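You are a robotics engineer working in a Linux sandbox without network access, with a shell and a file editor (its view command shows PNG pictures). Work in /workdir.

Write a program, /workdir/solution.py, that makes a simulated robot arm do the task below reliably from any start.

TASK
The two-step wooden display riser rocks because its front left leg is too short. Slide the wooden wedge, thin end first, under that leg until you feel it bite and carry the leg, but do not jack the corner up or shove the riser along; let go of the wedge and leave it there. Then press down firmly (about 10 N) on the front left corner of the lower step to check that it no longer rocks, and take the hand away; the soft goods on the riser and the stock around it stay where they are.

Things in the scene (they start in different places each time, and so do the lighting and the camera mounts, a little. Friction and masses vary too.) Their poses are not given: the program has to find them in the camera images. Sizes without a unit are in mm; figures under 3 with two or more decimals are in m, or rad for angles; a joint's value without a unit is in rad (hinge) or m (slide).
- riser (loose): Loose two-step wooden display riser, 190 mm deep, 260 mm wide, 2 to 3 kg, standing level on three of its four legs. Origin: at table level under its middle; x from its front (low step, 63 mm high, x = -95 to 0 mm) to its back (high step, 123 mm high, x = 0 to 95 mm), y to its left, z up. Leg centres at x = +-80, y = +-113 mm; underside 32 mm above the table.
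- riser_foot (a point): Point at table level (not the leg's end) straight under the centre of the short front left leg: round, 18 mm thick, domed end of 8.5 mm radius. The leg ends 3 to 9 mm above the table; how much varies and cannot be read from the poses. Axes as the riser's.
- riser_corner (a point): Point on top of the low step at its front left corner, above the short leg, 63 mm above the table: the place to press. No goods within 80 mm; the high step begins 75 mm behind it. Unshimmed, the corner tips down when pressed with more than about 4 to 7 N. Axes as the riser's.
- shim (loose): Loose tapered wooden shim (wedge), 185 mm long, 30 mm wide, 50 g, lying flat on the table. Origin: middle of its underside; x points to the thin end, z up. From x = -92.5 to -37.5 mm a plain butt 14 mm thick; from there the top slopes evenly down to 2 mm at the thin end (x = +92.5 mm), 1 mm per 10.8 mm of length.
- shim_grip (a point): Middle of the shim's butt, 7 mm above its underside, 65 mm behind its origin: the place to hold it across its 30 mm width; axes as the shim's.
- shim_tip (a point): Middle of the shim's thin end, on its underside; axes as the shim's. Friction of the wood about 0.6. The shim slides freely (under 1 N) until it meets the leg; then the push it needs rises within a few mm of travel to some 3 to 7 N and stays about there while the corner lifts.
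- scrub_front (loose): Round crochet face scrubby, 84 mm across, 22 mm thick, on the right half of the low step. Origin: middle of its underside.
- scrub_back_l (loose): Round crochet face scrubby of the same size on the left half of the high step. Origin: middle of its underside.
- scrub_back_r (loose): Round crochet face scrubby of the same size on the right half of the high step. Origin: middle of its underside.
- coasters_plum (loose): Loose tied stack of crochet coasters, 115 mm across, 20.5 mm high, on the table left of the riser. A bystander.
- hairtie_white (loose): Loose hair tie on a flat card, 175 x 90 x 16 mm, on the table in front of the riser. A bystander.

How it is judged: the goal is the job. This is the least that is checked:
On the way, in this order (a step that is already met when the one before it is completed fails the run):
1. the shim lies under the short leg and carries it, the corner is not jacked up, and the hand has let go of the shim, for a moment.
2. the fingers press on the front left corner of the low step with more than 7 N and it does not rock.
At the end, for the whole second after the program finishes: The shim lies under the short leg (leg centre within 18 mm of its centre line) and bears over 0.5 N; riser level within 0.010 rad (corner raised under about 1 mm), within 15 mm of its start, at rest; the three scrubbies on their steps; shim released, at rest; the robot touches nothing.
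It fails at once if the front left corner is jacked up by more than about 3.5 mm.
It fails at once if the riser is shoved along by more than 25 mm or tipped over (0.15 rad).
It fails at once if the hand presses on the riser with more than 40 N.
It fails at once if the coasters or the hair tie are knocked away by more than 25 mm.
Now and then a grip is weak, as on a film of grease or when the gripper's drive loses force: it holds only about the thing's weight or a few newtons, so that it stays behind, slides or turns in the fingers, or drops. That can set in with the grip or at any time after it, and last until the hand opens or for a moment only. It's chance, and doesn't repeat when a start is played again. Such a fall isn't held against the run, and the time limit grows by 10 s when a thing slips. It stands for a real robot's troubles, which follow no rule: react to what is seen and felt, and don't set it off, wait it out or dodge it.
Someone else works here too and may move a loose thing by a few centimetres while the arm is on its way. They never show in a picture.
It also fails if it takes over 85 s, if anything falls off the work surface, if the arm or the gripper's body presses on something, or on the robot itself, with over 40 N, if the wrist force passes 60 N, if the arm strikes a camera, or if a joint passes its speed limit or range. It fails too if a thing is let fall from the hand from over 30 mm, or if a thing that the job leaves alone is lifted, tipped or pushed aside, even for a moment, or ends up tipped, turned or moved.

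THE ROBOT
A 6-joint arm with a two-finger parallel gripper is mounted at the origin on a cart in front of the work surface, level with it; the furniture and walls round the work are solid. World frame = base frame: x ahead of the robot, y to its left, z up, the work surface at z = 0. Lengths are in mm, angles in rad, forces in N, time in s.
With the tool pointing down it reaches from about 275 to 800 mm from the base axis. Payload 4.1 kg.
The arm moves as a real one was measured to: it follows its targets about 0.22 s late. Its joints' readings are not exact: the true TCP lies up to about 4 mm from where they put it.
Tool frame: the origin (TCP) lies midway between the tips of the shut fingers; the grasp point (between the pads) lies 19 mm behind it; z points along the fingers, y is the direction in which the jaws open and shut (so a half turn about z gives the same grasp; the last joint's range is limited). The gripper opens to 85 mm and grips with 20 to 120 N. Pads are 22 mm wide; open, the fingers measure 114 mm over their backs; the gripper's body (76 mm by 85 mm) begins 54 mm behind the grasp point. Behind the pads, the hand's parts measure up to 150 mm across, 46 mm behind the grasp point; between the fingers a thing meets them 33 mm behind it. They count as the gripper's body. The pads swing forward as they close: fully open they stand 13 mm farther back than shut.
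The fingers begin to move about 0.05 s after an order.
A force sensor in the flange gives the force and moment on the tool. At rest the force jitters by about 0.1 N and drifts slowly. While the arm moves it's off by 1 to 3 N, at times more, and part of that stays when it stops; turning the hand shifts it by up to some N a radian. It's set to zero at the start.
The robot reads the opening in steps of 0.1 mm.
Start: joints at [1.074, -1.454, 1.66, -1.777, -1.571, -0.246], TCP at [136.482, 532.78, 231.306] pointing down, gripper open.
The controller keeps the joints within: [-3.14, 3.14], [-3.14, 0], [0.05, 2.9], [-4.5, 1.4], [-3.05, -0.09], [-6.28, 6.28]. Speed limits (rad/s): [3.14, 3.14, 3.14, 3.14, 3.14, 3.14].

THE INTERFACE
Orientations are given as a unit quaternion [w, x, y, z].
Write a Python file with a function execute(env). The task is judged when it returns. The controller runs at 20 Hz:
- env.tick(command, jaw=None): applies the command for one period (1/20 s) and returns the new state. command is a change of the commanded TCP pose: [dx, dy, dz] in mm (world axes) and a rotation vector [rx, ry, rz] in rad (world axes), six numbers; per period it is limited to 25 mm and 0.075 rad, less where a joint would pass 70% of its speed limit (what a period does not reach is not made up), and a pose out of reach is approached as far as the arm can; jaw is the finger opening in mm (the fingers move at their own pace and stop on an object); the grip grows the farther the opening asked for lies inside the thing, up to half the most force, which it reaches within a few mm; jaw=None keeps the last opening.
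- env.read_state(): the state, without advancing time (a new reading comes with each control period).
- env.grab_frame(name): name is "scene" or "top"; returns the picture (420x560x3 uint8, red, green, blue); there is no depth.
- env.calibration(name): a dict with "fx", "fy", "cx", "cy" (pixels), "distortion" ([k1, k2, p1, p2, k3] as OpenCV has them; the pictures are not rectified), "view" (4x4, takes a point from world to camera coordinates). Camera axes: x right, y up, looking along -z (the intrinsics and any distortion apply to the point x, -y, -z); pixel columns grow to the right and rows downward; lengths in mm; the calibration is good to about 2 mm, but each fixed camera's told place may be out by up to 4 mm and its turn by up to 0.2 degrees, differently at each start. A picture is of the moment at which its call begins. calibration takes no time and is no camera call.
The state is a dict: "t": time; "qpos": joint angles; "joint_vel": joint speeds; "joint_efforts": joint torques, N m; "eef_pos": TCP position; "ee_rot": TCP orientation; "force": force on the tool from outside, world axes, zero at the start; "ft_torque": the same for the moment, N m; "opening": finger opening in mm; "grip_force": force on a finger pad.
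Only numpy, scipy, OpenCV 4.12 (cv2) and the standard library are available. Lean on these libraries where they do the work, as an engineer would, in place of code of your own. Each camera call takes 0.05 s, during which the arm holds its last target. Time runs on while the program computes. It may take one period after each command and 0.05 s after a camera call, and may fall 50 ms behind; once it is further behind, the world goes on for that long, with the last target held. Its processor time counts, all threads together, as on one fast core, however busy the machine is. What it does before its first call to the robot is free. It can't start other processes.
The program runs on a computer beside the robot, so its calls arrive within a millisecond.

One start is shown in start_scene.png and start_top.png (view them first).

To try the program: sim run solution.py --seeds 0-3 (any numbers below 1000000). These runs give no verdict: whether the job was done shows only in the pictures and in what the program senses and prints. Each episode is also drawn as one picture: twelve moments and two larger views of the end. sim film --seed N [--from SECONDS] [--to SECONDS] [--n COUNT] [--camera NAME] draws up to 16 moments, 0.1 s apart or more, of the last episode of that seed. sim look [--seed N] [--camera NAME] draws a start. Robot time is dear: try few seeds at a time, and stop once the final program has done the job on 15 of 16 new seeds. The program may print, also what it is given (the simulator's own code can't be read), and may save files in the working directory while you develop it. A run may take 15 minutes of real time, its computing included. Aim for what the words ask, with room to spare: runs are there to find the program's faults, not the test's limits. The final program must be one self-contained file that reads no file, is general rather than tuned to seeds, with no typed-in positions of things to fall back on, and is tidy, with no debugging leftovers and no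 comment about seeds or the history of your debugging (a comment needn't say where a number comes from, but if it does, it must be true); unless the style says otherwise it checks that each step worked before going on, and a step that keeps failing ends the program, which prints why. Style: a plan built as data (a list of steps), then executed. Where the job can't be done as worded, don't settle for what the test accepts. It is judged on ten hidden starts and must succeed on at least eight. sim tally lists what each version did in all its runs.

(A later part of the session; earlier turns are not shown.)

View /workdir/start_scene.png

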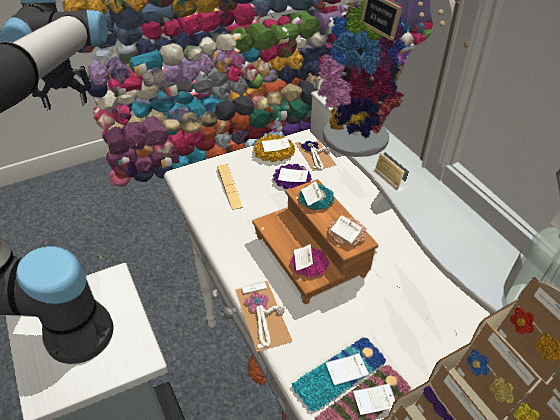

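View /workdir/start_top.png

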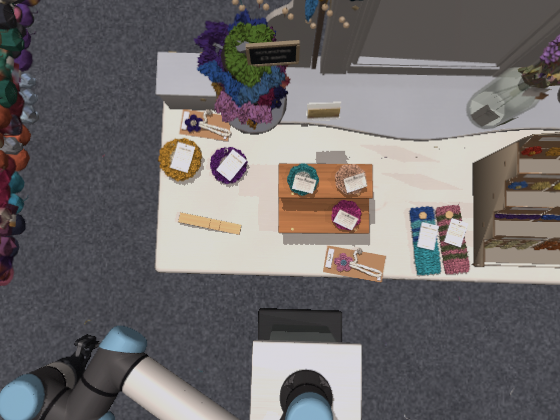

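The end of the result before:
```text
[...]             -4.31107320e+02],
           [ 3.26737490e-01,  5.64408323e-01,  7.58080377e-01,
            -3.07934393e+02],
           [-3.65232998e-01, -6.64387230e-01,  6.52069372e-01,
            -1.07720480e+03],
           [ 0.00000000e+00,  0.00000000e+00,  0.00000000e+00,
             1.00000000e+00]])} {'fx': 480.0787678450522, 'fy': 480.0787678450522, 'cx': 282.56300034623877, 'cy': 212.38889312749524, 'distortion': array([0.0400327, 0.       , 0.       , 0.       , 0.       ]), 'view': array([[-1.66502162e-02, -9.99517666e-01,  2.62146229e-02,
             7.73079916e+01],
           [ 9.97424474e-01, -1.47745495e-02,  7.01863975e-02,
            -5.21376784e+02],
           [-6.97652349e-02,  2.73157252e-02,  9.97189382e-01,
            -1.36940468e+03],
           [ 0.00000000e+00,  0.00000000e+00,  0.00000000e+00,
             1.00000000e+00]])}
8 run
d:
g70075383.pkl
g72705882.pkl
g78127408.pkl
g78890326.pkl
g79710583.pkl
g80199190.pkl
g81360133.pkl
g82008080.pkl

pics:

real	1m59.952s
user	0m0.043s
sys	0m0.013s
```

```bash
cd /workdir; i=0; for k in 82008080 78127408 79710583 80199190 81360133 78890326 72705882 70075383; do mv d/g$k.pkl d/s$i.pkl; i=$((i+1)); done
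cat > v.py <<'E'
import pickle,cv2,numpy as np
T=[];S=[]
for i in range(8):
    o=pickle.load(open(f'd/s{i}.pkl','rb'))
    T.append(cv2.resize(o['top'][0][110:300,140:420,::-1],None,fx=2.5,fy=2.5,interpolation=cv2.INTER_CUBIC))
    S.append(cv2.resize(o['scene'][0][130:330,150:400,::-1],None,fx=2.8,fy=2.8,interpolation=cv2.INTER_CUBIC))
    print(np.std(o['top'][0].astype(float)-o['top'][1]))
for n,L in (('T',T),('S',S)):
    cv2.imwrite(n+'.png',np.vstack([np.hstack(L[i:i+2]) for i in range(0,8,2)]))
E
python3 v.py
```

View /workdir/T.png

View /workdir/S.png

```text
0.6290976237009898
0.632562858996148
0.6373794322129324
0.6255096547958164
0.6185654793969337
0.6545907114831733
0.6507103170383032
0.6898741236967317
```

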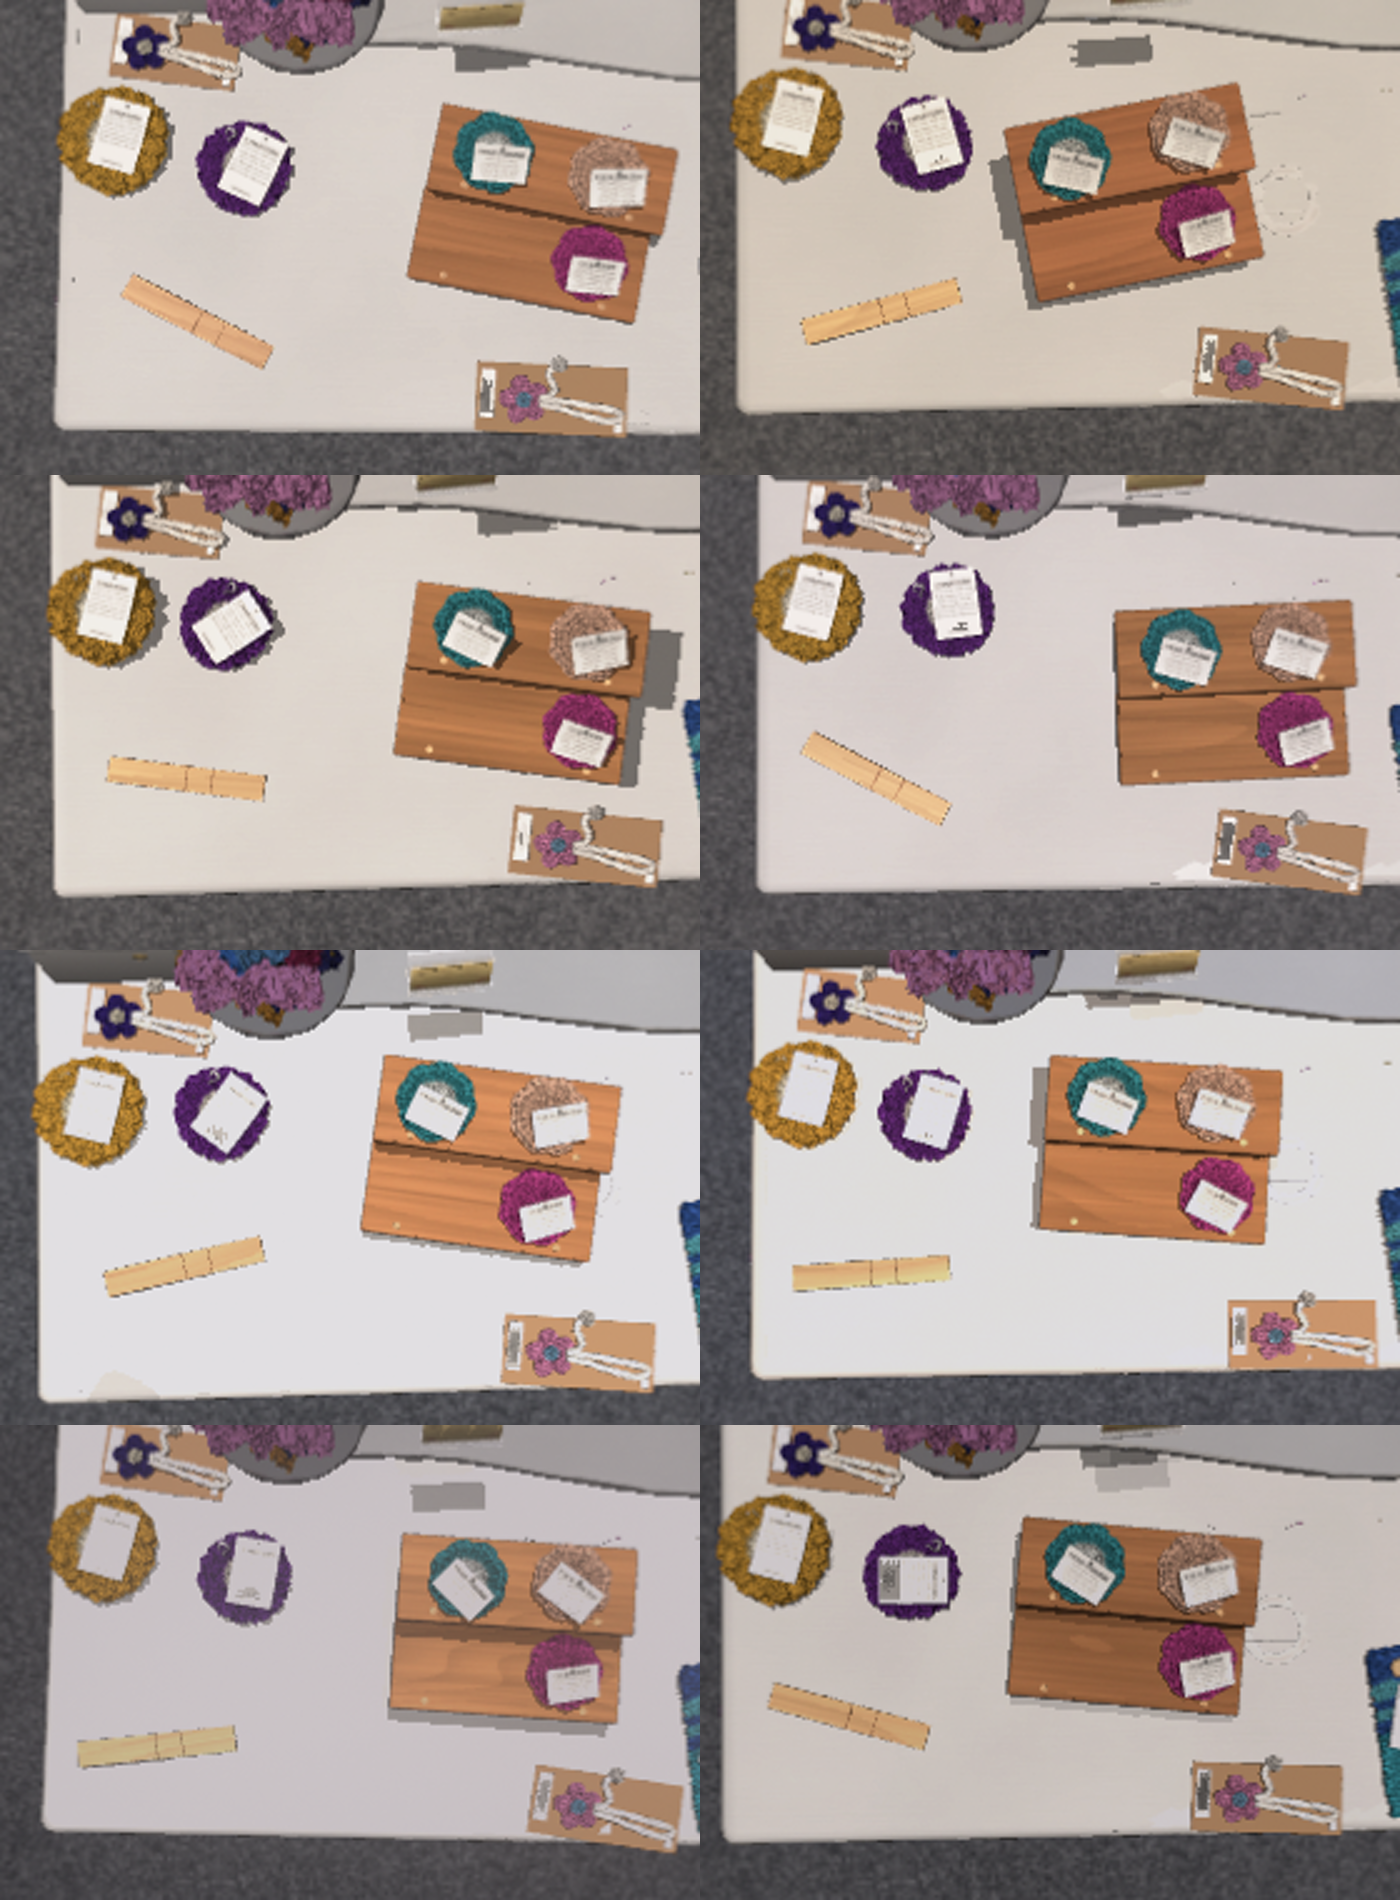

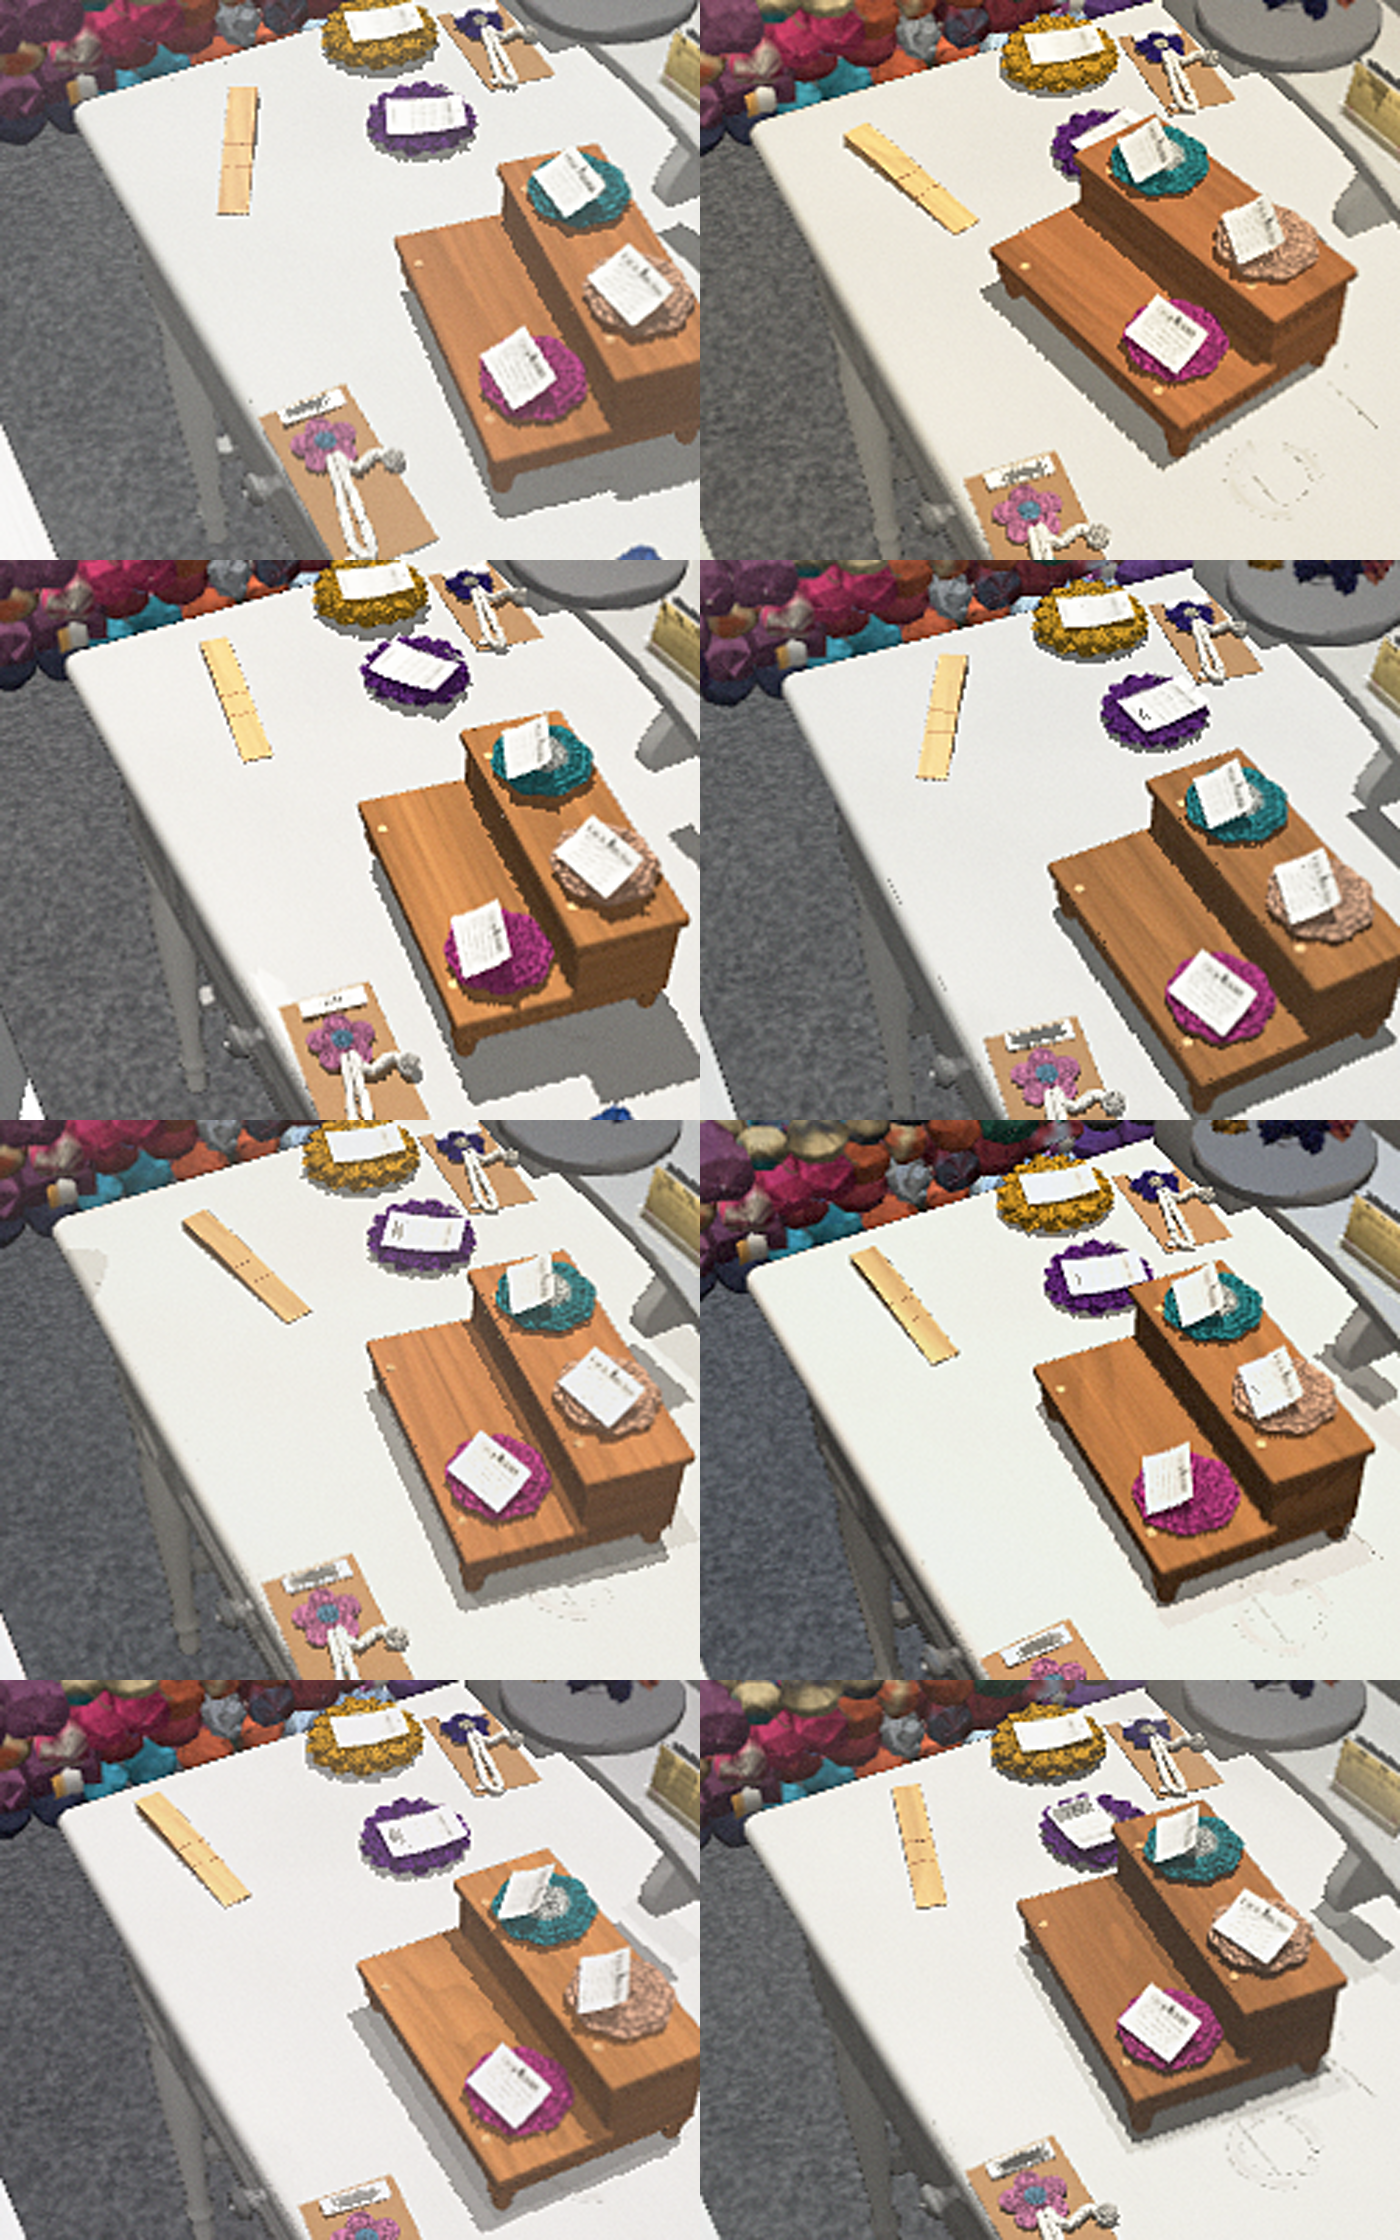

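```bash
cd /workdir; cat > vis.py <<'E'
import cv2
import numpy as np
from scipy.optimize import least_squares

SHIM_LENGTH, SHIM_WIDTH = 185.0, 30.0
SHIM_PROFILE = ((-92.5, -37.5, 92.5), (14.0, 14.0, 2.0))

def wrap(angle):
    return (angle + np.pi) % (2 * np.pi) - np.pi

def heading(yaw):
    return np.array([np.cos(yaw), np.sin(yaw)])

def to_world(pose, points, lift=0.0):
    c, s = heading(pose[2])
    return np.asarray(points, float) @ np.array([[c, s, 0], [-s, c, 0], [0, 0, 1]]) + [pose[0], pose[1], lift]

class Camera:
    def __init__(self, name, calib):
        self.name = name
        view = np.diag([1.0, -1.0, -1.0]) @ np.asarray(calib["view"])[:3]
        self.rvec, self.tvec = cv2.Rodrigues(view[:, :3])[0], view[:, 3].copy()
        self.matrix = np.array([[calib["fx"], 0, calib["cx"]], [0, calib["fy"], calib["cy"]], [0, 0, 1]])
        self.distortion = np.asarray(calib["distortion"], float)
        self.shift = np.zeros(3)
    def project(self, points):
        return cv2.projectPoints(np.reshape(points + self.shift, (-1, 3)), self.rvec, self.tvec, self.matrix, self.distortion)[0][:, 0]
E
cat > v2.py <<'E'
import pickle,cv2,numpy as np
from vis import *
L=[]
for i in (1,4,6):
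    o=pickle.load(open(f'd/s{i}.pkl','rb'))
    r=[]
    for n in('top','scene'):
        c=Camera(n,o[n+'_c']); p=c.project(np.array([[470,230,0.]]))[0].astype(int)
        im=o[n][0][p[1]-60:p[1]+60,p[0]-70:p[0]+100]
        r.append(cv2.resize(im[...,::-1],None,fx=5,fy=5,interpolation=cv2.INTER_NEAREST))
        print(n,-cv2.Rodrigues(c.rvec)[0].T@c.tvec)
    L.append(np.hstack(r))
cv2.imwrite('T.png',np.vstack(L))
np.set_printoptions(linewidth=200)
for i in range(8):
    o=pickle.load(open(f'd/s{i}.pkl','rb'))
    for n in('top','scene'):
        c=Camera(n,o[n+'_c']); g=np.stack(np.meshgrid(np.arange(300,700,5.),np.arange(-200,500,5.),[0.]),-1).reshape(-1,3)
        p=c.project(g).round().astype(int); px=o[n][0][p[:,1],p[:,0]].astype(float)
        w=np.median(px,0); q=px/w; ch=q[:,0]-q[:,2]
        m=(ch>.2)&(q[:,1]>.7); m2=(ch>.2)&(q[:,1]<.6)
        print(i,n,w,np.median(q[m],0).round(2),np.median(q[m2],0).round(2))
E
python3 v2.py
```

View /workdir/T.png

```text
top [ 423.96153502   96.99126598 1403.91942457]
scene [ 111.67695406 -740.30990065  937.50787618]
top [ 425.74146704   95.48836522 1401.39129419]
scene [ 107.95109763 -737.38167206  957.37334259]
top [ 408.19669357   76.81236091 1430.27937475]
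scene [ 113.62661109 -731.92223168  958.55681664]
0 top [214. 205. 199.] [1.04 0.83 0.64] [0.78 0.54 0.37]
0 scene [235. 232. 228.] [1.01 0.85 0.66] [0.8  0.56 0.39]
1 top [208. 194. 180.] [1.08 0.92 0.68] [0.78 0.53 0.36]
1 scene [231. 214. 176.] [1.06 0.96 0.74] [0.74 0.48 0.32]
2 top [220.  210.  201.5] [1.03 0.86 0.64] [0.75 0.53 0.35]
2 scene [238. 234. 228.] [1.05 0.94 0.66] [0.66 0.44 0.25]
3 top [214. 205. 202.] [1.08 0.92 0.7 ] [0.75 0.53 0.36]
3 scene [231. 223. 211.] [1.06 0.96 0.71] [0.74 0.52 0.34]
4 top [225. 223. 225.] [0.99 0.82 0.59] [0.75 0.55 0.37]
4 scene [235.  230.5 224.5] [1.   0.83 0.61] [0.66 0.45 0.3 ]
5 top [222. 220. 219.] [0.99 0.82 0.6 ] [0.83 0.55 0.35]
5 scene [235. 228. 219.] [1.   0.83 0.59] [0.8  0.54 0.32]
6 top [200. 193. 195.] [1.   0.89 0.67] [0.64 0.48 0.34]
6 scene [234. 216. 202.] [0.96 0.75 0.57] [0.59 0.44 0.32]
7 top [198. 187. 182.] [1.01 0.83 0.61] [0.71 0.49 0.32]
7 scene [229. 213. 201.] [1.01 0.87 0.64] [0.76 0.56 0.38]
```

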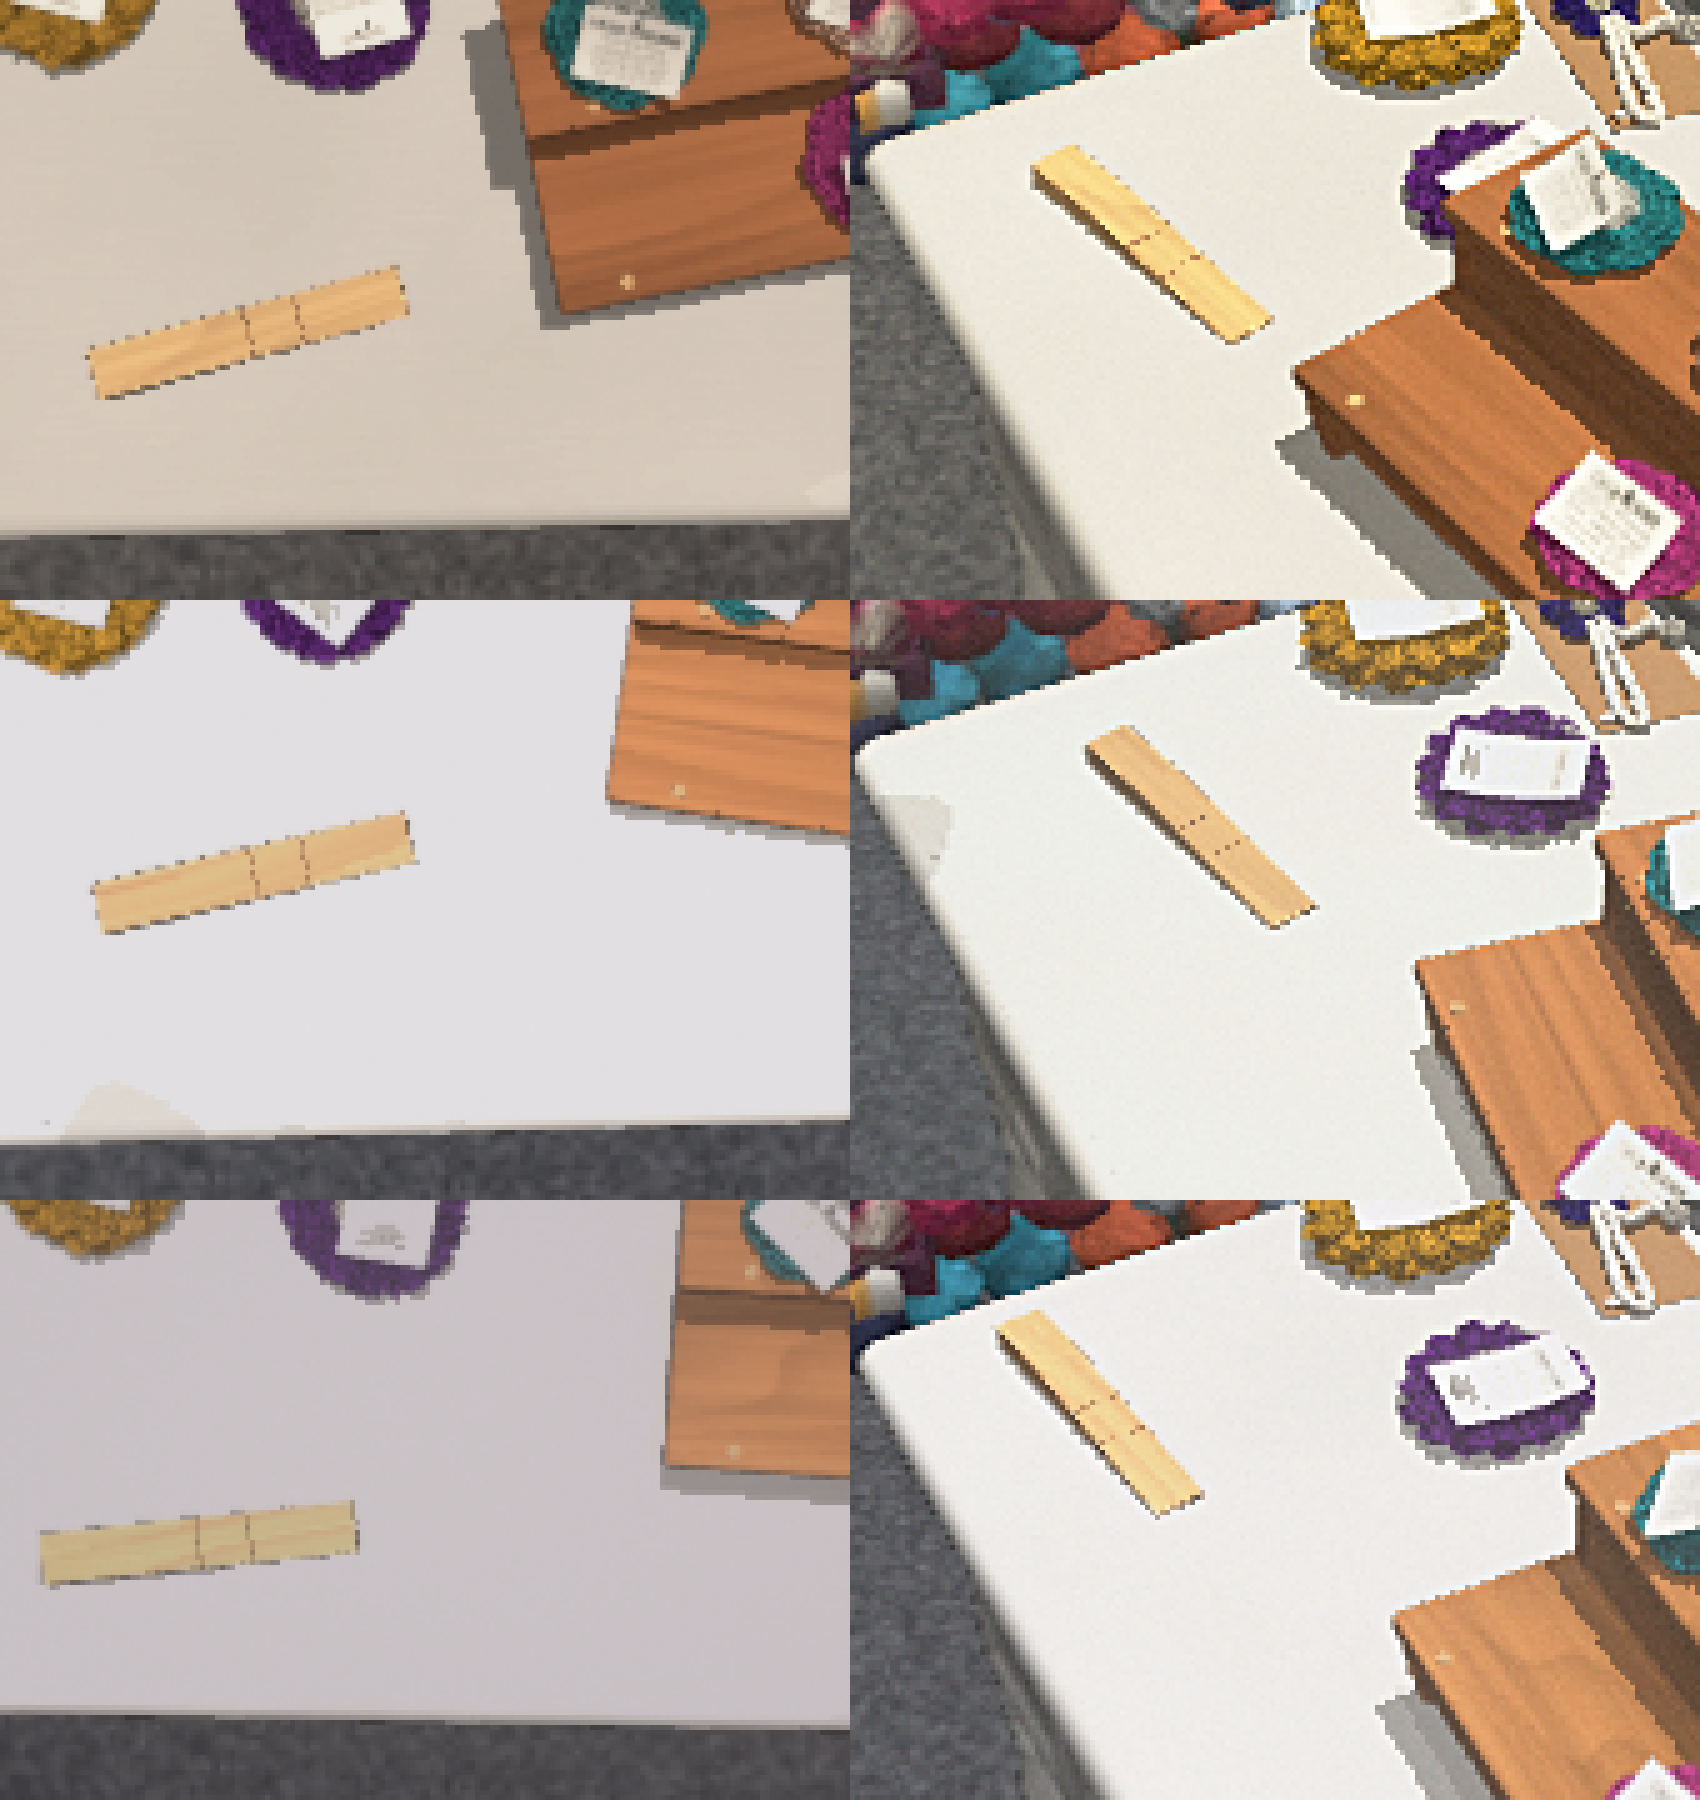

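```bash
cd /workdir; cat > vis.py <<'E'
import cv2
import numpy as np
from scipy.optimize import least_squares
from scipy.spatial.transform import Rotation

# Geometry, in each thing's own frame. A pose is (x, y, yaw) on the table.
SHIM_HALF = (92.5, 15.0)
SHIM_CORNERS = np.array([(x, y, z) for y in (-15.0, 15.0)
                         for x, z in ((-92.5, 0), (-92.5, 14), (-37.5, 14), (92.5, 2), (92.5, 0))])
SHIM_GRIP = (-65.0, 0.0, 7.0)
SHIM_TIP = (92.5, 0.0, 0.0)
RISER_HALF = (95.0, 130.0)
LOW_STEP, HIGH_STEP = 63.0, 123.0
RISER_RIM = np.array([((0, 130, LOW_STEP), (-95, 130, LOW_STEP)),
                      ((-95, 130, LOW_STEP), (-95, -130, LOW_STEP)),
                      ((-95, -130, LOW_STEP), (0, -130, LOW_STEP)),
                      ((0, -130, HIGH_STEP), (95, -130, HIGH_STEP)),
                      ((95, -130, HIGH_STEP), (95, 130, HIGH_STEP)),
                      ((95, 130, HIGH_STEP), (0, 130, HIGH_STEP))])
RISER_FOOT = (-80.0, 113.0, 0.0)
RISER_CORNER = (-75.0, 110.0, LOW_STEP)

# The part of the table plane that is searched, as a map of square cells.
CELL = 4.0
MAP_X, MAP_Y = np.arange(240.0, 860.0, CELL), np.arange(-360.0, 620.0, CELL)


class Failure(Exception):
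    """A step did not do what it should."""


def wrap(angle):
    return (angle + np.pi) % (2 * np.pi) - np.pi


def heading(yaw):
    return np.array([np.cos(yaw), np.sin(yaw), 0.0])


def to_world(pose, points):
    axes = np.array([heading(pose[2]), heading(pose[2] + np.pi / 2), (0, 0, 1)])
    return np.asarray(points, float) @ axes + (pose[0], pose[1], 0.0)


def to_local(pose, points):
    return to_world((0, 0, -pose[2]), np.asarray(points, float) - (pose[0], pose[1], 0.0))


def sample(image, pixels):
    pixels = np.asarray(pixels, np.float32)
    return cv2.remap(image, pixels[..., 0], pixels[..., 1], cv2.INTER_LINEAR)


class Camera:
    """A fixed camera and its latest picture, split into wood and bare table."""

    def __init__(self, name, calibration):
        self.name = name
        view = np.diag([1.0, -1.0, -1.0]) @ np.asarray(calibration["view"])[:3]
        self.rvec, self.tvec = cv2.Rodrigues(view[:, :3])[0], view[:, 3].copy()
        self.matrix = np.array([[calibration["fx"], 0, calibration["cx"]],
                                [0, calibration["fy"], calibration["cy"]], [0, 0, 1]])
        self.distortion = np.asarray(calibration["distortion"], float)
        self.shift = np.zeros(3)
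        self.maps = {}
        self.white = None

    def project(self, points):
        flat = np.reshape(points + self.shift, (-1, 3))
        pixels = cv2.projectPoints(flat, self.rvec, self.tvec, self.matrix, self.distortion)[0]
        return pixels.reshape(np.shape(points)[:-1] + (2,))

    def plan_view(self, image, height):
        """The image redrawn on the map, as if all it shows lay at this height."""
        if height not in self.maps:
            x, y = np.meshgrid(MAP_X, MAP_Y, indexing="ij")
            self.maps[height] = self.project(np.dstack([x, y, np.full_like(x, height)]))
        return sample(image, self.maps[height])

    def update(self, picture):
        picture = picture.astype(np.float32)
        if self.white is None:
            cells = self.plan_view(picture, 0.0).reshape(-1, 3)
            self.white = np.median(cells[cells.min(1) > np.percentile(cells.min(1), 70)], axis=0)
        red, green, blue = cv2.split(picture / self.white)
        warmth = (red - blue) / (red + blue + 0.05)
        self.light = green
        self.wood = np.clip(warmth / 0.2, 0, 1) * (green > blue) * (red > 0.15)
        self.table = ((np.abs(warmth) < 0.09) & (green > 0.33)).astype(np.float32)
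        self.plum = ((blue > 1.5 * green + 0.03) & (red > 1.1 * green) & (blue > red)).astype(np.float32)


def shim_outline(camera, pose, lift):
    """The shim's edges that form its silhouette, anticlockwise as seen from the camera."""
    corners = SHIM_CORNERS + (0, 0, lift)
    ring = cv2.convexHull(camera.project(to_world(pose, corners)).astype(np.float32),
                          clockwise=True, returnPoints=False)[:, 0]
    return np.stack([corners[ring], corners[np.roll(ring, -1)]], axis=1)


def riser_outline(camera, pose, lift):
    return RISER_RIM


def match_edges(camera, pose, edges, reach):
    """Pair points on the model's edges with the nearest wood-to-table border within reach pixels."""
    points, along = [], []
    for start, end in edges:
        length = np.linalg.norm(end - start)
        spots = np.arange(4.0, length - 3.9, 2.0 if length < 40 else 4.0)
        points.append(start + np.outer(spots / length, end - start))
        along.append(np.tile((end - start) / length, (len(spots), 1)))
    points, along = np.vstack(points), np.vstack(along)
    pixels = camera.project(to_world(pose, points))
    tangent = camera.project(to_world(pose, points + along)) - pixels
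    normal = tangent[:, ::-1] * (-1, 1) / np.linalg.norm(tangent, axis=1, keepdims=True)
    offsets = np.arange(-reach - 2, reach + 2.1, 0.5)
    rays = pixels[:, None] + offsets[:, None] * normal[:, None]
    wood, table = sample(camera.wood, rays), sample(camera.table, rays)
    border = ((wood[:, 4:-5] >= 0.5) & (wood[:, 5:-4] < 0.5) & (wood[:, 1:-8] > 0.6) & (table[:, 8:-1] > 0.6))
    seen = np.flatnonzero(border.any(1))
    at = np.where(border[seen], np.abs(offsets[4:-5]), np.inf).argmin(1) + 4
    inner, outer = wood[seen, at], wood[seen, at + 1]
    distance = offsets[at] + 0.5 * (inner - 0.5) / (inner - outer)
    return points[seen], normal[seen], pixels[seen] + distance[:, None] * normal[seen]


def fit_outline(cameras, outline, pose, lift=0.0):
    """Refine a pose. Also gives the number of border points that agree with it."""
    for reach in (4, 2, 2):
        matches = [(camera, *match_edges(camera, pose, outline(camera, pose, lift), reach)) for camera in cameras]
        matches = [match for match in matches if len(match[1])]
        if not matches:
            return pose, 0

        def misfit(guess):
            return np.concatenate([((camera.project(to_world(guess, points)) - found) * normal).sum(1)
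                                   for camera, points, normal, found in matches])

        fit = least_squares(misfit, pose, loss="soft_l1", f_scale=0.4, x_scale=(1, 1, 0.01), max_nfev=6)
        pose = fit.x
    return pose, int((np.abs(fit.fun) < 0.8).sum())


def search_map(evidence, half_size, yaws):
    """The pose at which a rectangle best covers positive evidence with none around it."""
    span = np.arange(-int((np.hypot(*half_size) + 12) / CELL), int((np.hypot(*half_size) + 12) / CELL) + 1) * CELL
    cells = np.dstack([*np.meshgrid(span, span, indexing="ij"), np.zeros((len(span),) * 2)])
    best = (-np.inf, None)
    for yaw in yaws:
        outside = (np.abs(to_local((0, 0, yaw), cells)[..., :2]) - half_size).max(2)
        inner, rim = (outside < 0) & (outside > -16), (outside >= 0) & (outside < 12)
        kernel = (inner / inner.sum() - rim / rim.sum()).astype(np.float32)
        _, score, _, (j, i) = cv2.minMaxLoc(cv2.filter2D(evidence, -1, kernel, borderType=cv2.BORDER_CONSTANT))
        if score > best[0]:
            best = (score, np.array([MAP_X[i], MAP_Y[j], yaw]))
    return best
E
cat > v3.py <<'E'
import pickle,cv2,numpy as np,time
from vis import *
np.set_printoptions(precision=3,suppress=True,linewidth=200)
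L=[]
for i in range(8):
    o=pickle.load(open(f'd/s{i}.pkl','rb'))
    t=time.time()
    C=[Camera(n,o[n+'_c']) for n in('top','scene')]
    for c in C:c.update(o[c.name][0])
    ev=sum(c.plan_view(c.wood,8.) for c in C)/2
    s,ps=search_map(ev,SHIM_HALF,np.arange(-np.pi,0,.07))
    s2,pr=search_map(C[0].plan_view(C[0].wood,93.),RISER_HALF,np.arange(-.7,.71,.07))
    print(i,s,ps,s2,pr,time.time()-t)
    r=[]
    for c in C:
        t=time.time()
        a,n=fit_outline([c],shim_outline,ps); b,m=fit_outline([c],riser_outline,pr)
        a2,n2=fit_outline([c],shim_outline,ps+(0,0,np.pi))
        print('  ',c.name,a,n,n2,b,m,'rel',to_local(b,to_world(a,SHIM_TIP)),round(a[2]-b[2],3),round(time.time()-t,3))
        res=[]
        for e in RISER_RIM:
            p,nn,f=match_edges(c,b,[e],2)
            res.append((len(p),round(float(np.median(((f-c.project(to_world(b,p)))*nn).sum(1))),2)) if len(p) else None)
        print('      ',res)
        xs=np.arange(-50,50.1,1.); g=np.array([[(x,y,8) for y in np.arange(-9,10,2)] for x in xs])
        pf=sample(c.light,c.project(to_world(a,g))).mean(1); print('     dark',[round(float(np.median(pf)-pf[k-6:k+6].min()),3) for k in (20,50,80)],xs[60+pf[60:].argmin()])
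    pl=C[0].plan_view(C[0].plum,15.)
    n,lab,st,ce=cv2.connectedComponentsWithStats((pl>.5).astype(np.uint8))
    print('   plum',[(st[k,4],MAP_X[0]+CELL*ce[k,1].round(),MAP_Y[0]+CELL*ce[k,0].round()) for k in range(1,n) if st[k,4]>60], 'foot',to_world(b,RISER_FOOT),to_world(b,(-80,320,0)))
E
python3 v3.py
```

```text
0 0.7888851761817932 [468.    292.     -2.022] 0.5978575944900513 [588.   -96.    -0.21] 1.0331177711486816
   top [471.302 292.072  -2.044] 116 116 [587.429 -93.919  -0.196] 204 rel [-214.465  266.978    0.   ] -1.848 0.071
       [(22, -0.11), (64, -0.03), (22, -0.1), (22, -0.11), (52, -0.07), (22, -0.11)]
     dark [-0.008, 0.134, 0.085] 30.0
   scene [469.197 297.367  -2.045] 116 104 [582.646 -93.487  -0.196] 132 rel [-212.843  272.322    0.   ] -1.849 0.063
       [(22, 0.03), (64, 0.45), None, None, (50, 0.7), (16, 0.01)]
     dark [0.001, 0.176, 0.113] 31.0
   plum [(np.int32(253), np.float64(648.0), np.float64(252.0)), (np.int32(79), np.float64(792.0), np.float64(360.0))] foot [526.194  32.934   0.   ] [566.524 235.967   0.   ]
1 0.8108221292495728 [456.    292.     -1.322] 0.6717810034751892 [580.     0.     0.14] 0.72039794921875
   top [455.869 290.944  -1.322] 116 116 [576.669  -1.19    0.178] 210 rel [-60.517 216.665   0.   ] -1.5 0.075
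       [(22, -0.16), (64, -0.15), (22, -0.17), (22, -0.2), (58, -0.12), (22, -0.24)]
     dark [0.019, 0.14, 0.149] 30.0
   scene [460.466 287.374  -1.32 ] 116 69 [580.575  -8.191   0.18 ] 73 rel [-58.629 220.043   0.   ] -1.5 0.078
       [(22, 0.11), (4, 1.2), None, (3, 1.46), (33, 0.02), (22, -0.04)]
     dark [0.015, 0.18, 0.092] 30.0
   plum [(np.int32(252), np.float64(636.0), np.float64(244.0)), (np.int32(76), np.float64(788.0), np.float64(364.0))] foot [481.61   88.633   0.   ] [444.493 292.278   0.   ]
2 0.7367537617683411 [480.    300.     -1.742] 0.6102789640426636 [572.   -92.    -0.21] 0.6746618747711182
   top [481.558 297.995  -1.727] 116 116 [571.496 -90.023  -0.165] 208 rel [-151.51   275.535    0.   ] -1.562 0.065
       [(22, 0.1), (64, -0.05), (22, 0.13), (22, 0.07), (56, -0.09), (22, 0.05)]
     dark [-0.008, 0.124, 0.145] 30.0
   scene [476.8   301.928  -1.729] 116 104 [564.019 -88.057  -0.163] 133 rel [-148.914  278.142    0.   ] -1.566 0.079
       [(22, 0.06), (64, 0.37), None, (1, 1.81), (49, 0.52), (19, 0.01)]
     dark [0.003, 0.115, 0.128] 29.0
   plum [(np.int32(196), np.float64(680.0), np.float64(268.0)), (np.int32(79), np.float64(792.0), np.float64(360.0))] foot [503.435  36.436   0.   ] [537.056 240.688   0.   ]
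3 0.8315207362174988 [476.    312.     -2.092] 0.6224401593208313 [ 564. -100.    0.] 0.6593208312988281
   top [475.108 309.633  -2.067] 116 116 [ 560.781 -101.974    0.035] 209 rel [-118.01   334.617    0.   ] -2.102 0.066
       [(22, -0.13), (64, -0.11), (22, -0.01), (22, -0.06), (57, -0.09), (22, 0.02)]
     dark [0.007, 0.144, 0.114] 30.0
   scene [474.441 309.926  -2.067] 116 104 [ 554.568 -103.214    0.025] 88 rel [-115.984  334.755    0.   ] -2.092 0.069
       [(22, -0.14), (56, 0.55), None, (2, 0.9), (33, 1.35), (22, 0.23)]
     dark [0.012, 0.103, 0.152] 30.0
   plum [(np.int32(248), np.float64(660.0), np.float64(232.0)), (np.int32(80), np.float64(788.0), np.float64(356.0))] foot [471.815   7.785   0.   ] [466.726 214.723   0.   ]
4 0.8011355996131897 [492.    284.     -1.392] 0.598882794380188 [596.   -60.    -0.21] 0.71038818359375
   top [491.557 285.19   -1.372] 116 116 [593.387 -61.425  -0.171] 207 rel [-125.843  238.007    0.   ] -1.201 0.068
       [(22, -0.21), (64, 0.02), (22, -0.27), (22, -0.28), (55, -0.03), (22, -0.25)]
     dark [-0.009, 0.111, 0.123] 30.0
   scene [490.687 286.045  -1.363] 116 73 [592.561 -64.07   -0.167] 116 rel [-124.84   242.208    0.   ] -1.196 0.068
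       [(22, 0.06), (62, 0.41), None, (1, 1.69), (47, 0.63), (12, 0.1)]
     dark [-0.002, 0.133, 0.125] 29.0
   plum [(np.int32(183), np.float64(672.0), np.float64(268.0)), (np.int32(78), np.float64(788.0), np.float64(360.0))] foot [532.478  60.666   0.   ] [566.92 264.78   0.  ]
5 0.852979838848114 [464.    312.     -1.532] 0.5750808119773865 [592.   -24.    -0.14] 0.636009693145752
   top [464.579 312.058  -1.52 ] 116 116 [591.21  -23.759  -0.088] 208 rel [-142.814  231.809    0.   ] -1.432 0.06
       [(22, -0.07), (64, -0.03), (22, -0.14), (22, -0.07), (56, -0.05), (22, -0.11)]
     dark [0.008, 0.131, 0.149] 29.0
   scene [464.718 311.818  -1.515] 115 87 [589.54  -26.872  -0.089] 70 rel [-141.209  234.66     0.   ] -1.426 0.061
       [(22, -0.08), (53, 0.87), None, (1, 0.91), (42, 0.87), (16, 0.12)]
     dark [0.006, 0.088, 0.057] 30.0
   plum [(np.int32(248), np.float64(644.0), np.float64(256.0)), (np.int32(77), np.float64(788.0), np.float64(360.0))] foot [519.951  92.821   0.   ] [538.438 298.993   0.   ]
6 0.7734121680259705 [444.    324.     -1.462] 0.5924085974693298 [584.   -88.    -0.07] 0.6117739677429199
   top [445.176 320.329  -1.442] 114 116 [581.976 -86.393  -0.048] 207 rel [-139.961  308.593    0.   ] -1.393 0.057
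       [(22, -0.08), (64, -0.01), (22, -0.06), (22, -0.01), (55, -0.0), (22, -0.03)]
     dark [0.0, 0.137, 0.117] 30.0
   scene [446.441 324.809  -1.441] 116 84 [578.6   -84.426  -0.055] 97 rel [-137.365  310.46     0.   ] -1.386 0.063
       [(22, -0.11), (61, 0.4), None, (1, 1.2), (38, 1.51), (22, 0.11)]
     dark [-0.001, 0.11, 0.06] 31.0
   plum [] foot [504.909  32.786   0.   ] [516.247 239.475   0.   ]
7 0.8145932555198669 [484.    308.     -1.882] 0.6439279317855835 [588.   -12.    -0.14] 0.6511285305023193
   top [486.951 309.7    -1.854] 110 118 [586.453 -12.191  -0.109] 205 rel [-149.911  218.084    0.   ] -1.745 0.083
       [(22, -0.15), (64, -0.09), (22, -0.15), (22, -0.18), (53, -0.15), (22, -0.1)]
     dark [0.0, 0.169, 0.092] 30.0
   scene [484.536 309.299  -1.86 ] 116 104 [579.278 -15.755  -0.119] 101 rel [-148.369  220.284    0.   ] -1.74 0.083
       [(22, -0.01), (57, 0.46), None, (1, 1.17), (46, 0.83), (13, 0.12)]
     dark [0.002, 0.185, 0.108] 30.0
   plum [(np.int32(218), np.float64(664.0), np.float64(252.0)), (np.int32(74), np.float64(792.0), np.float64(360.0))] foot [513.302 105.967   0.   ] [537.95  311.494   0.   ]
```

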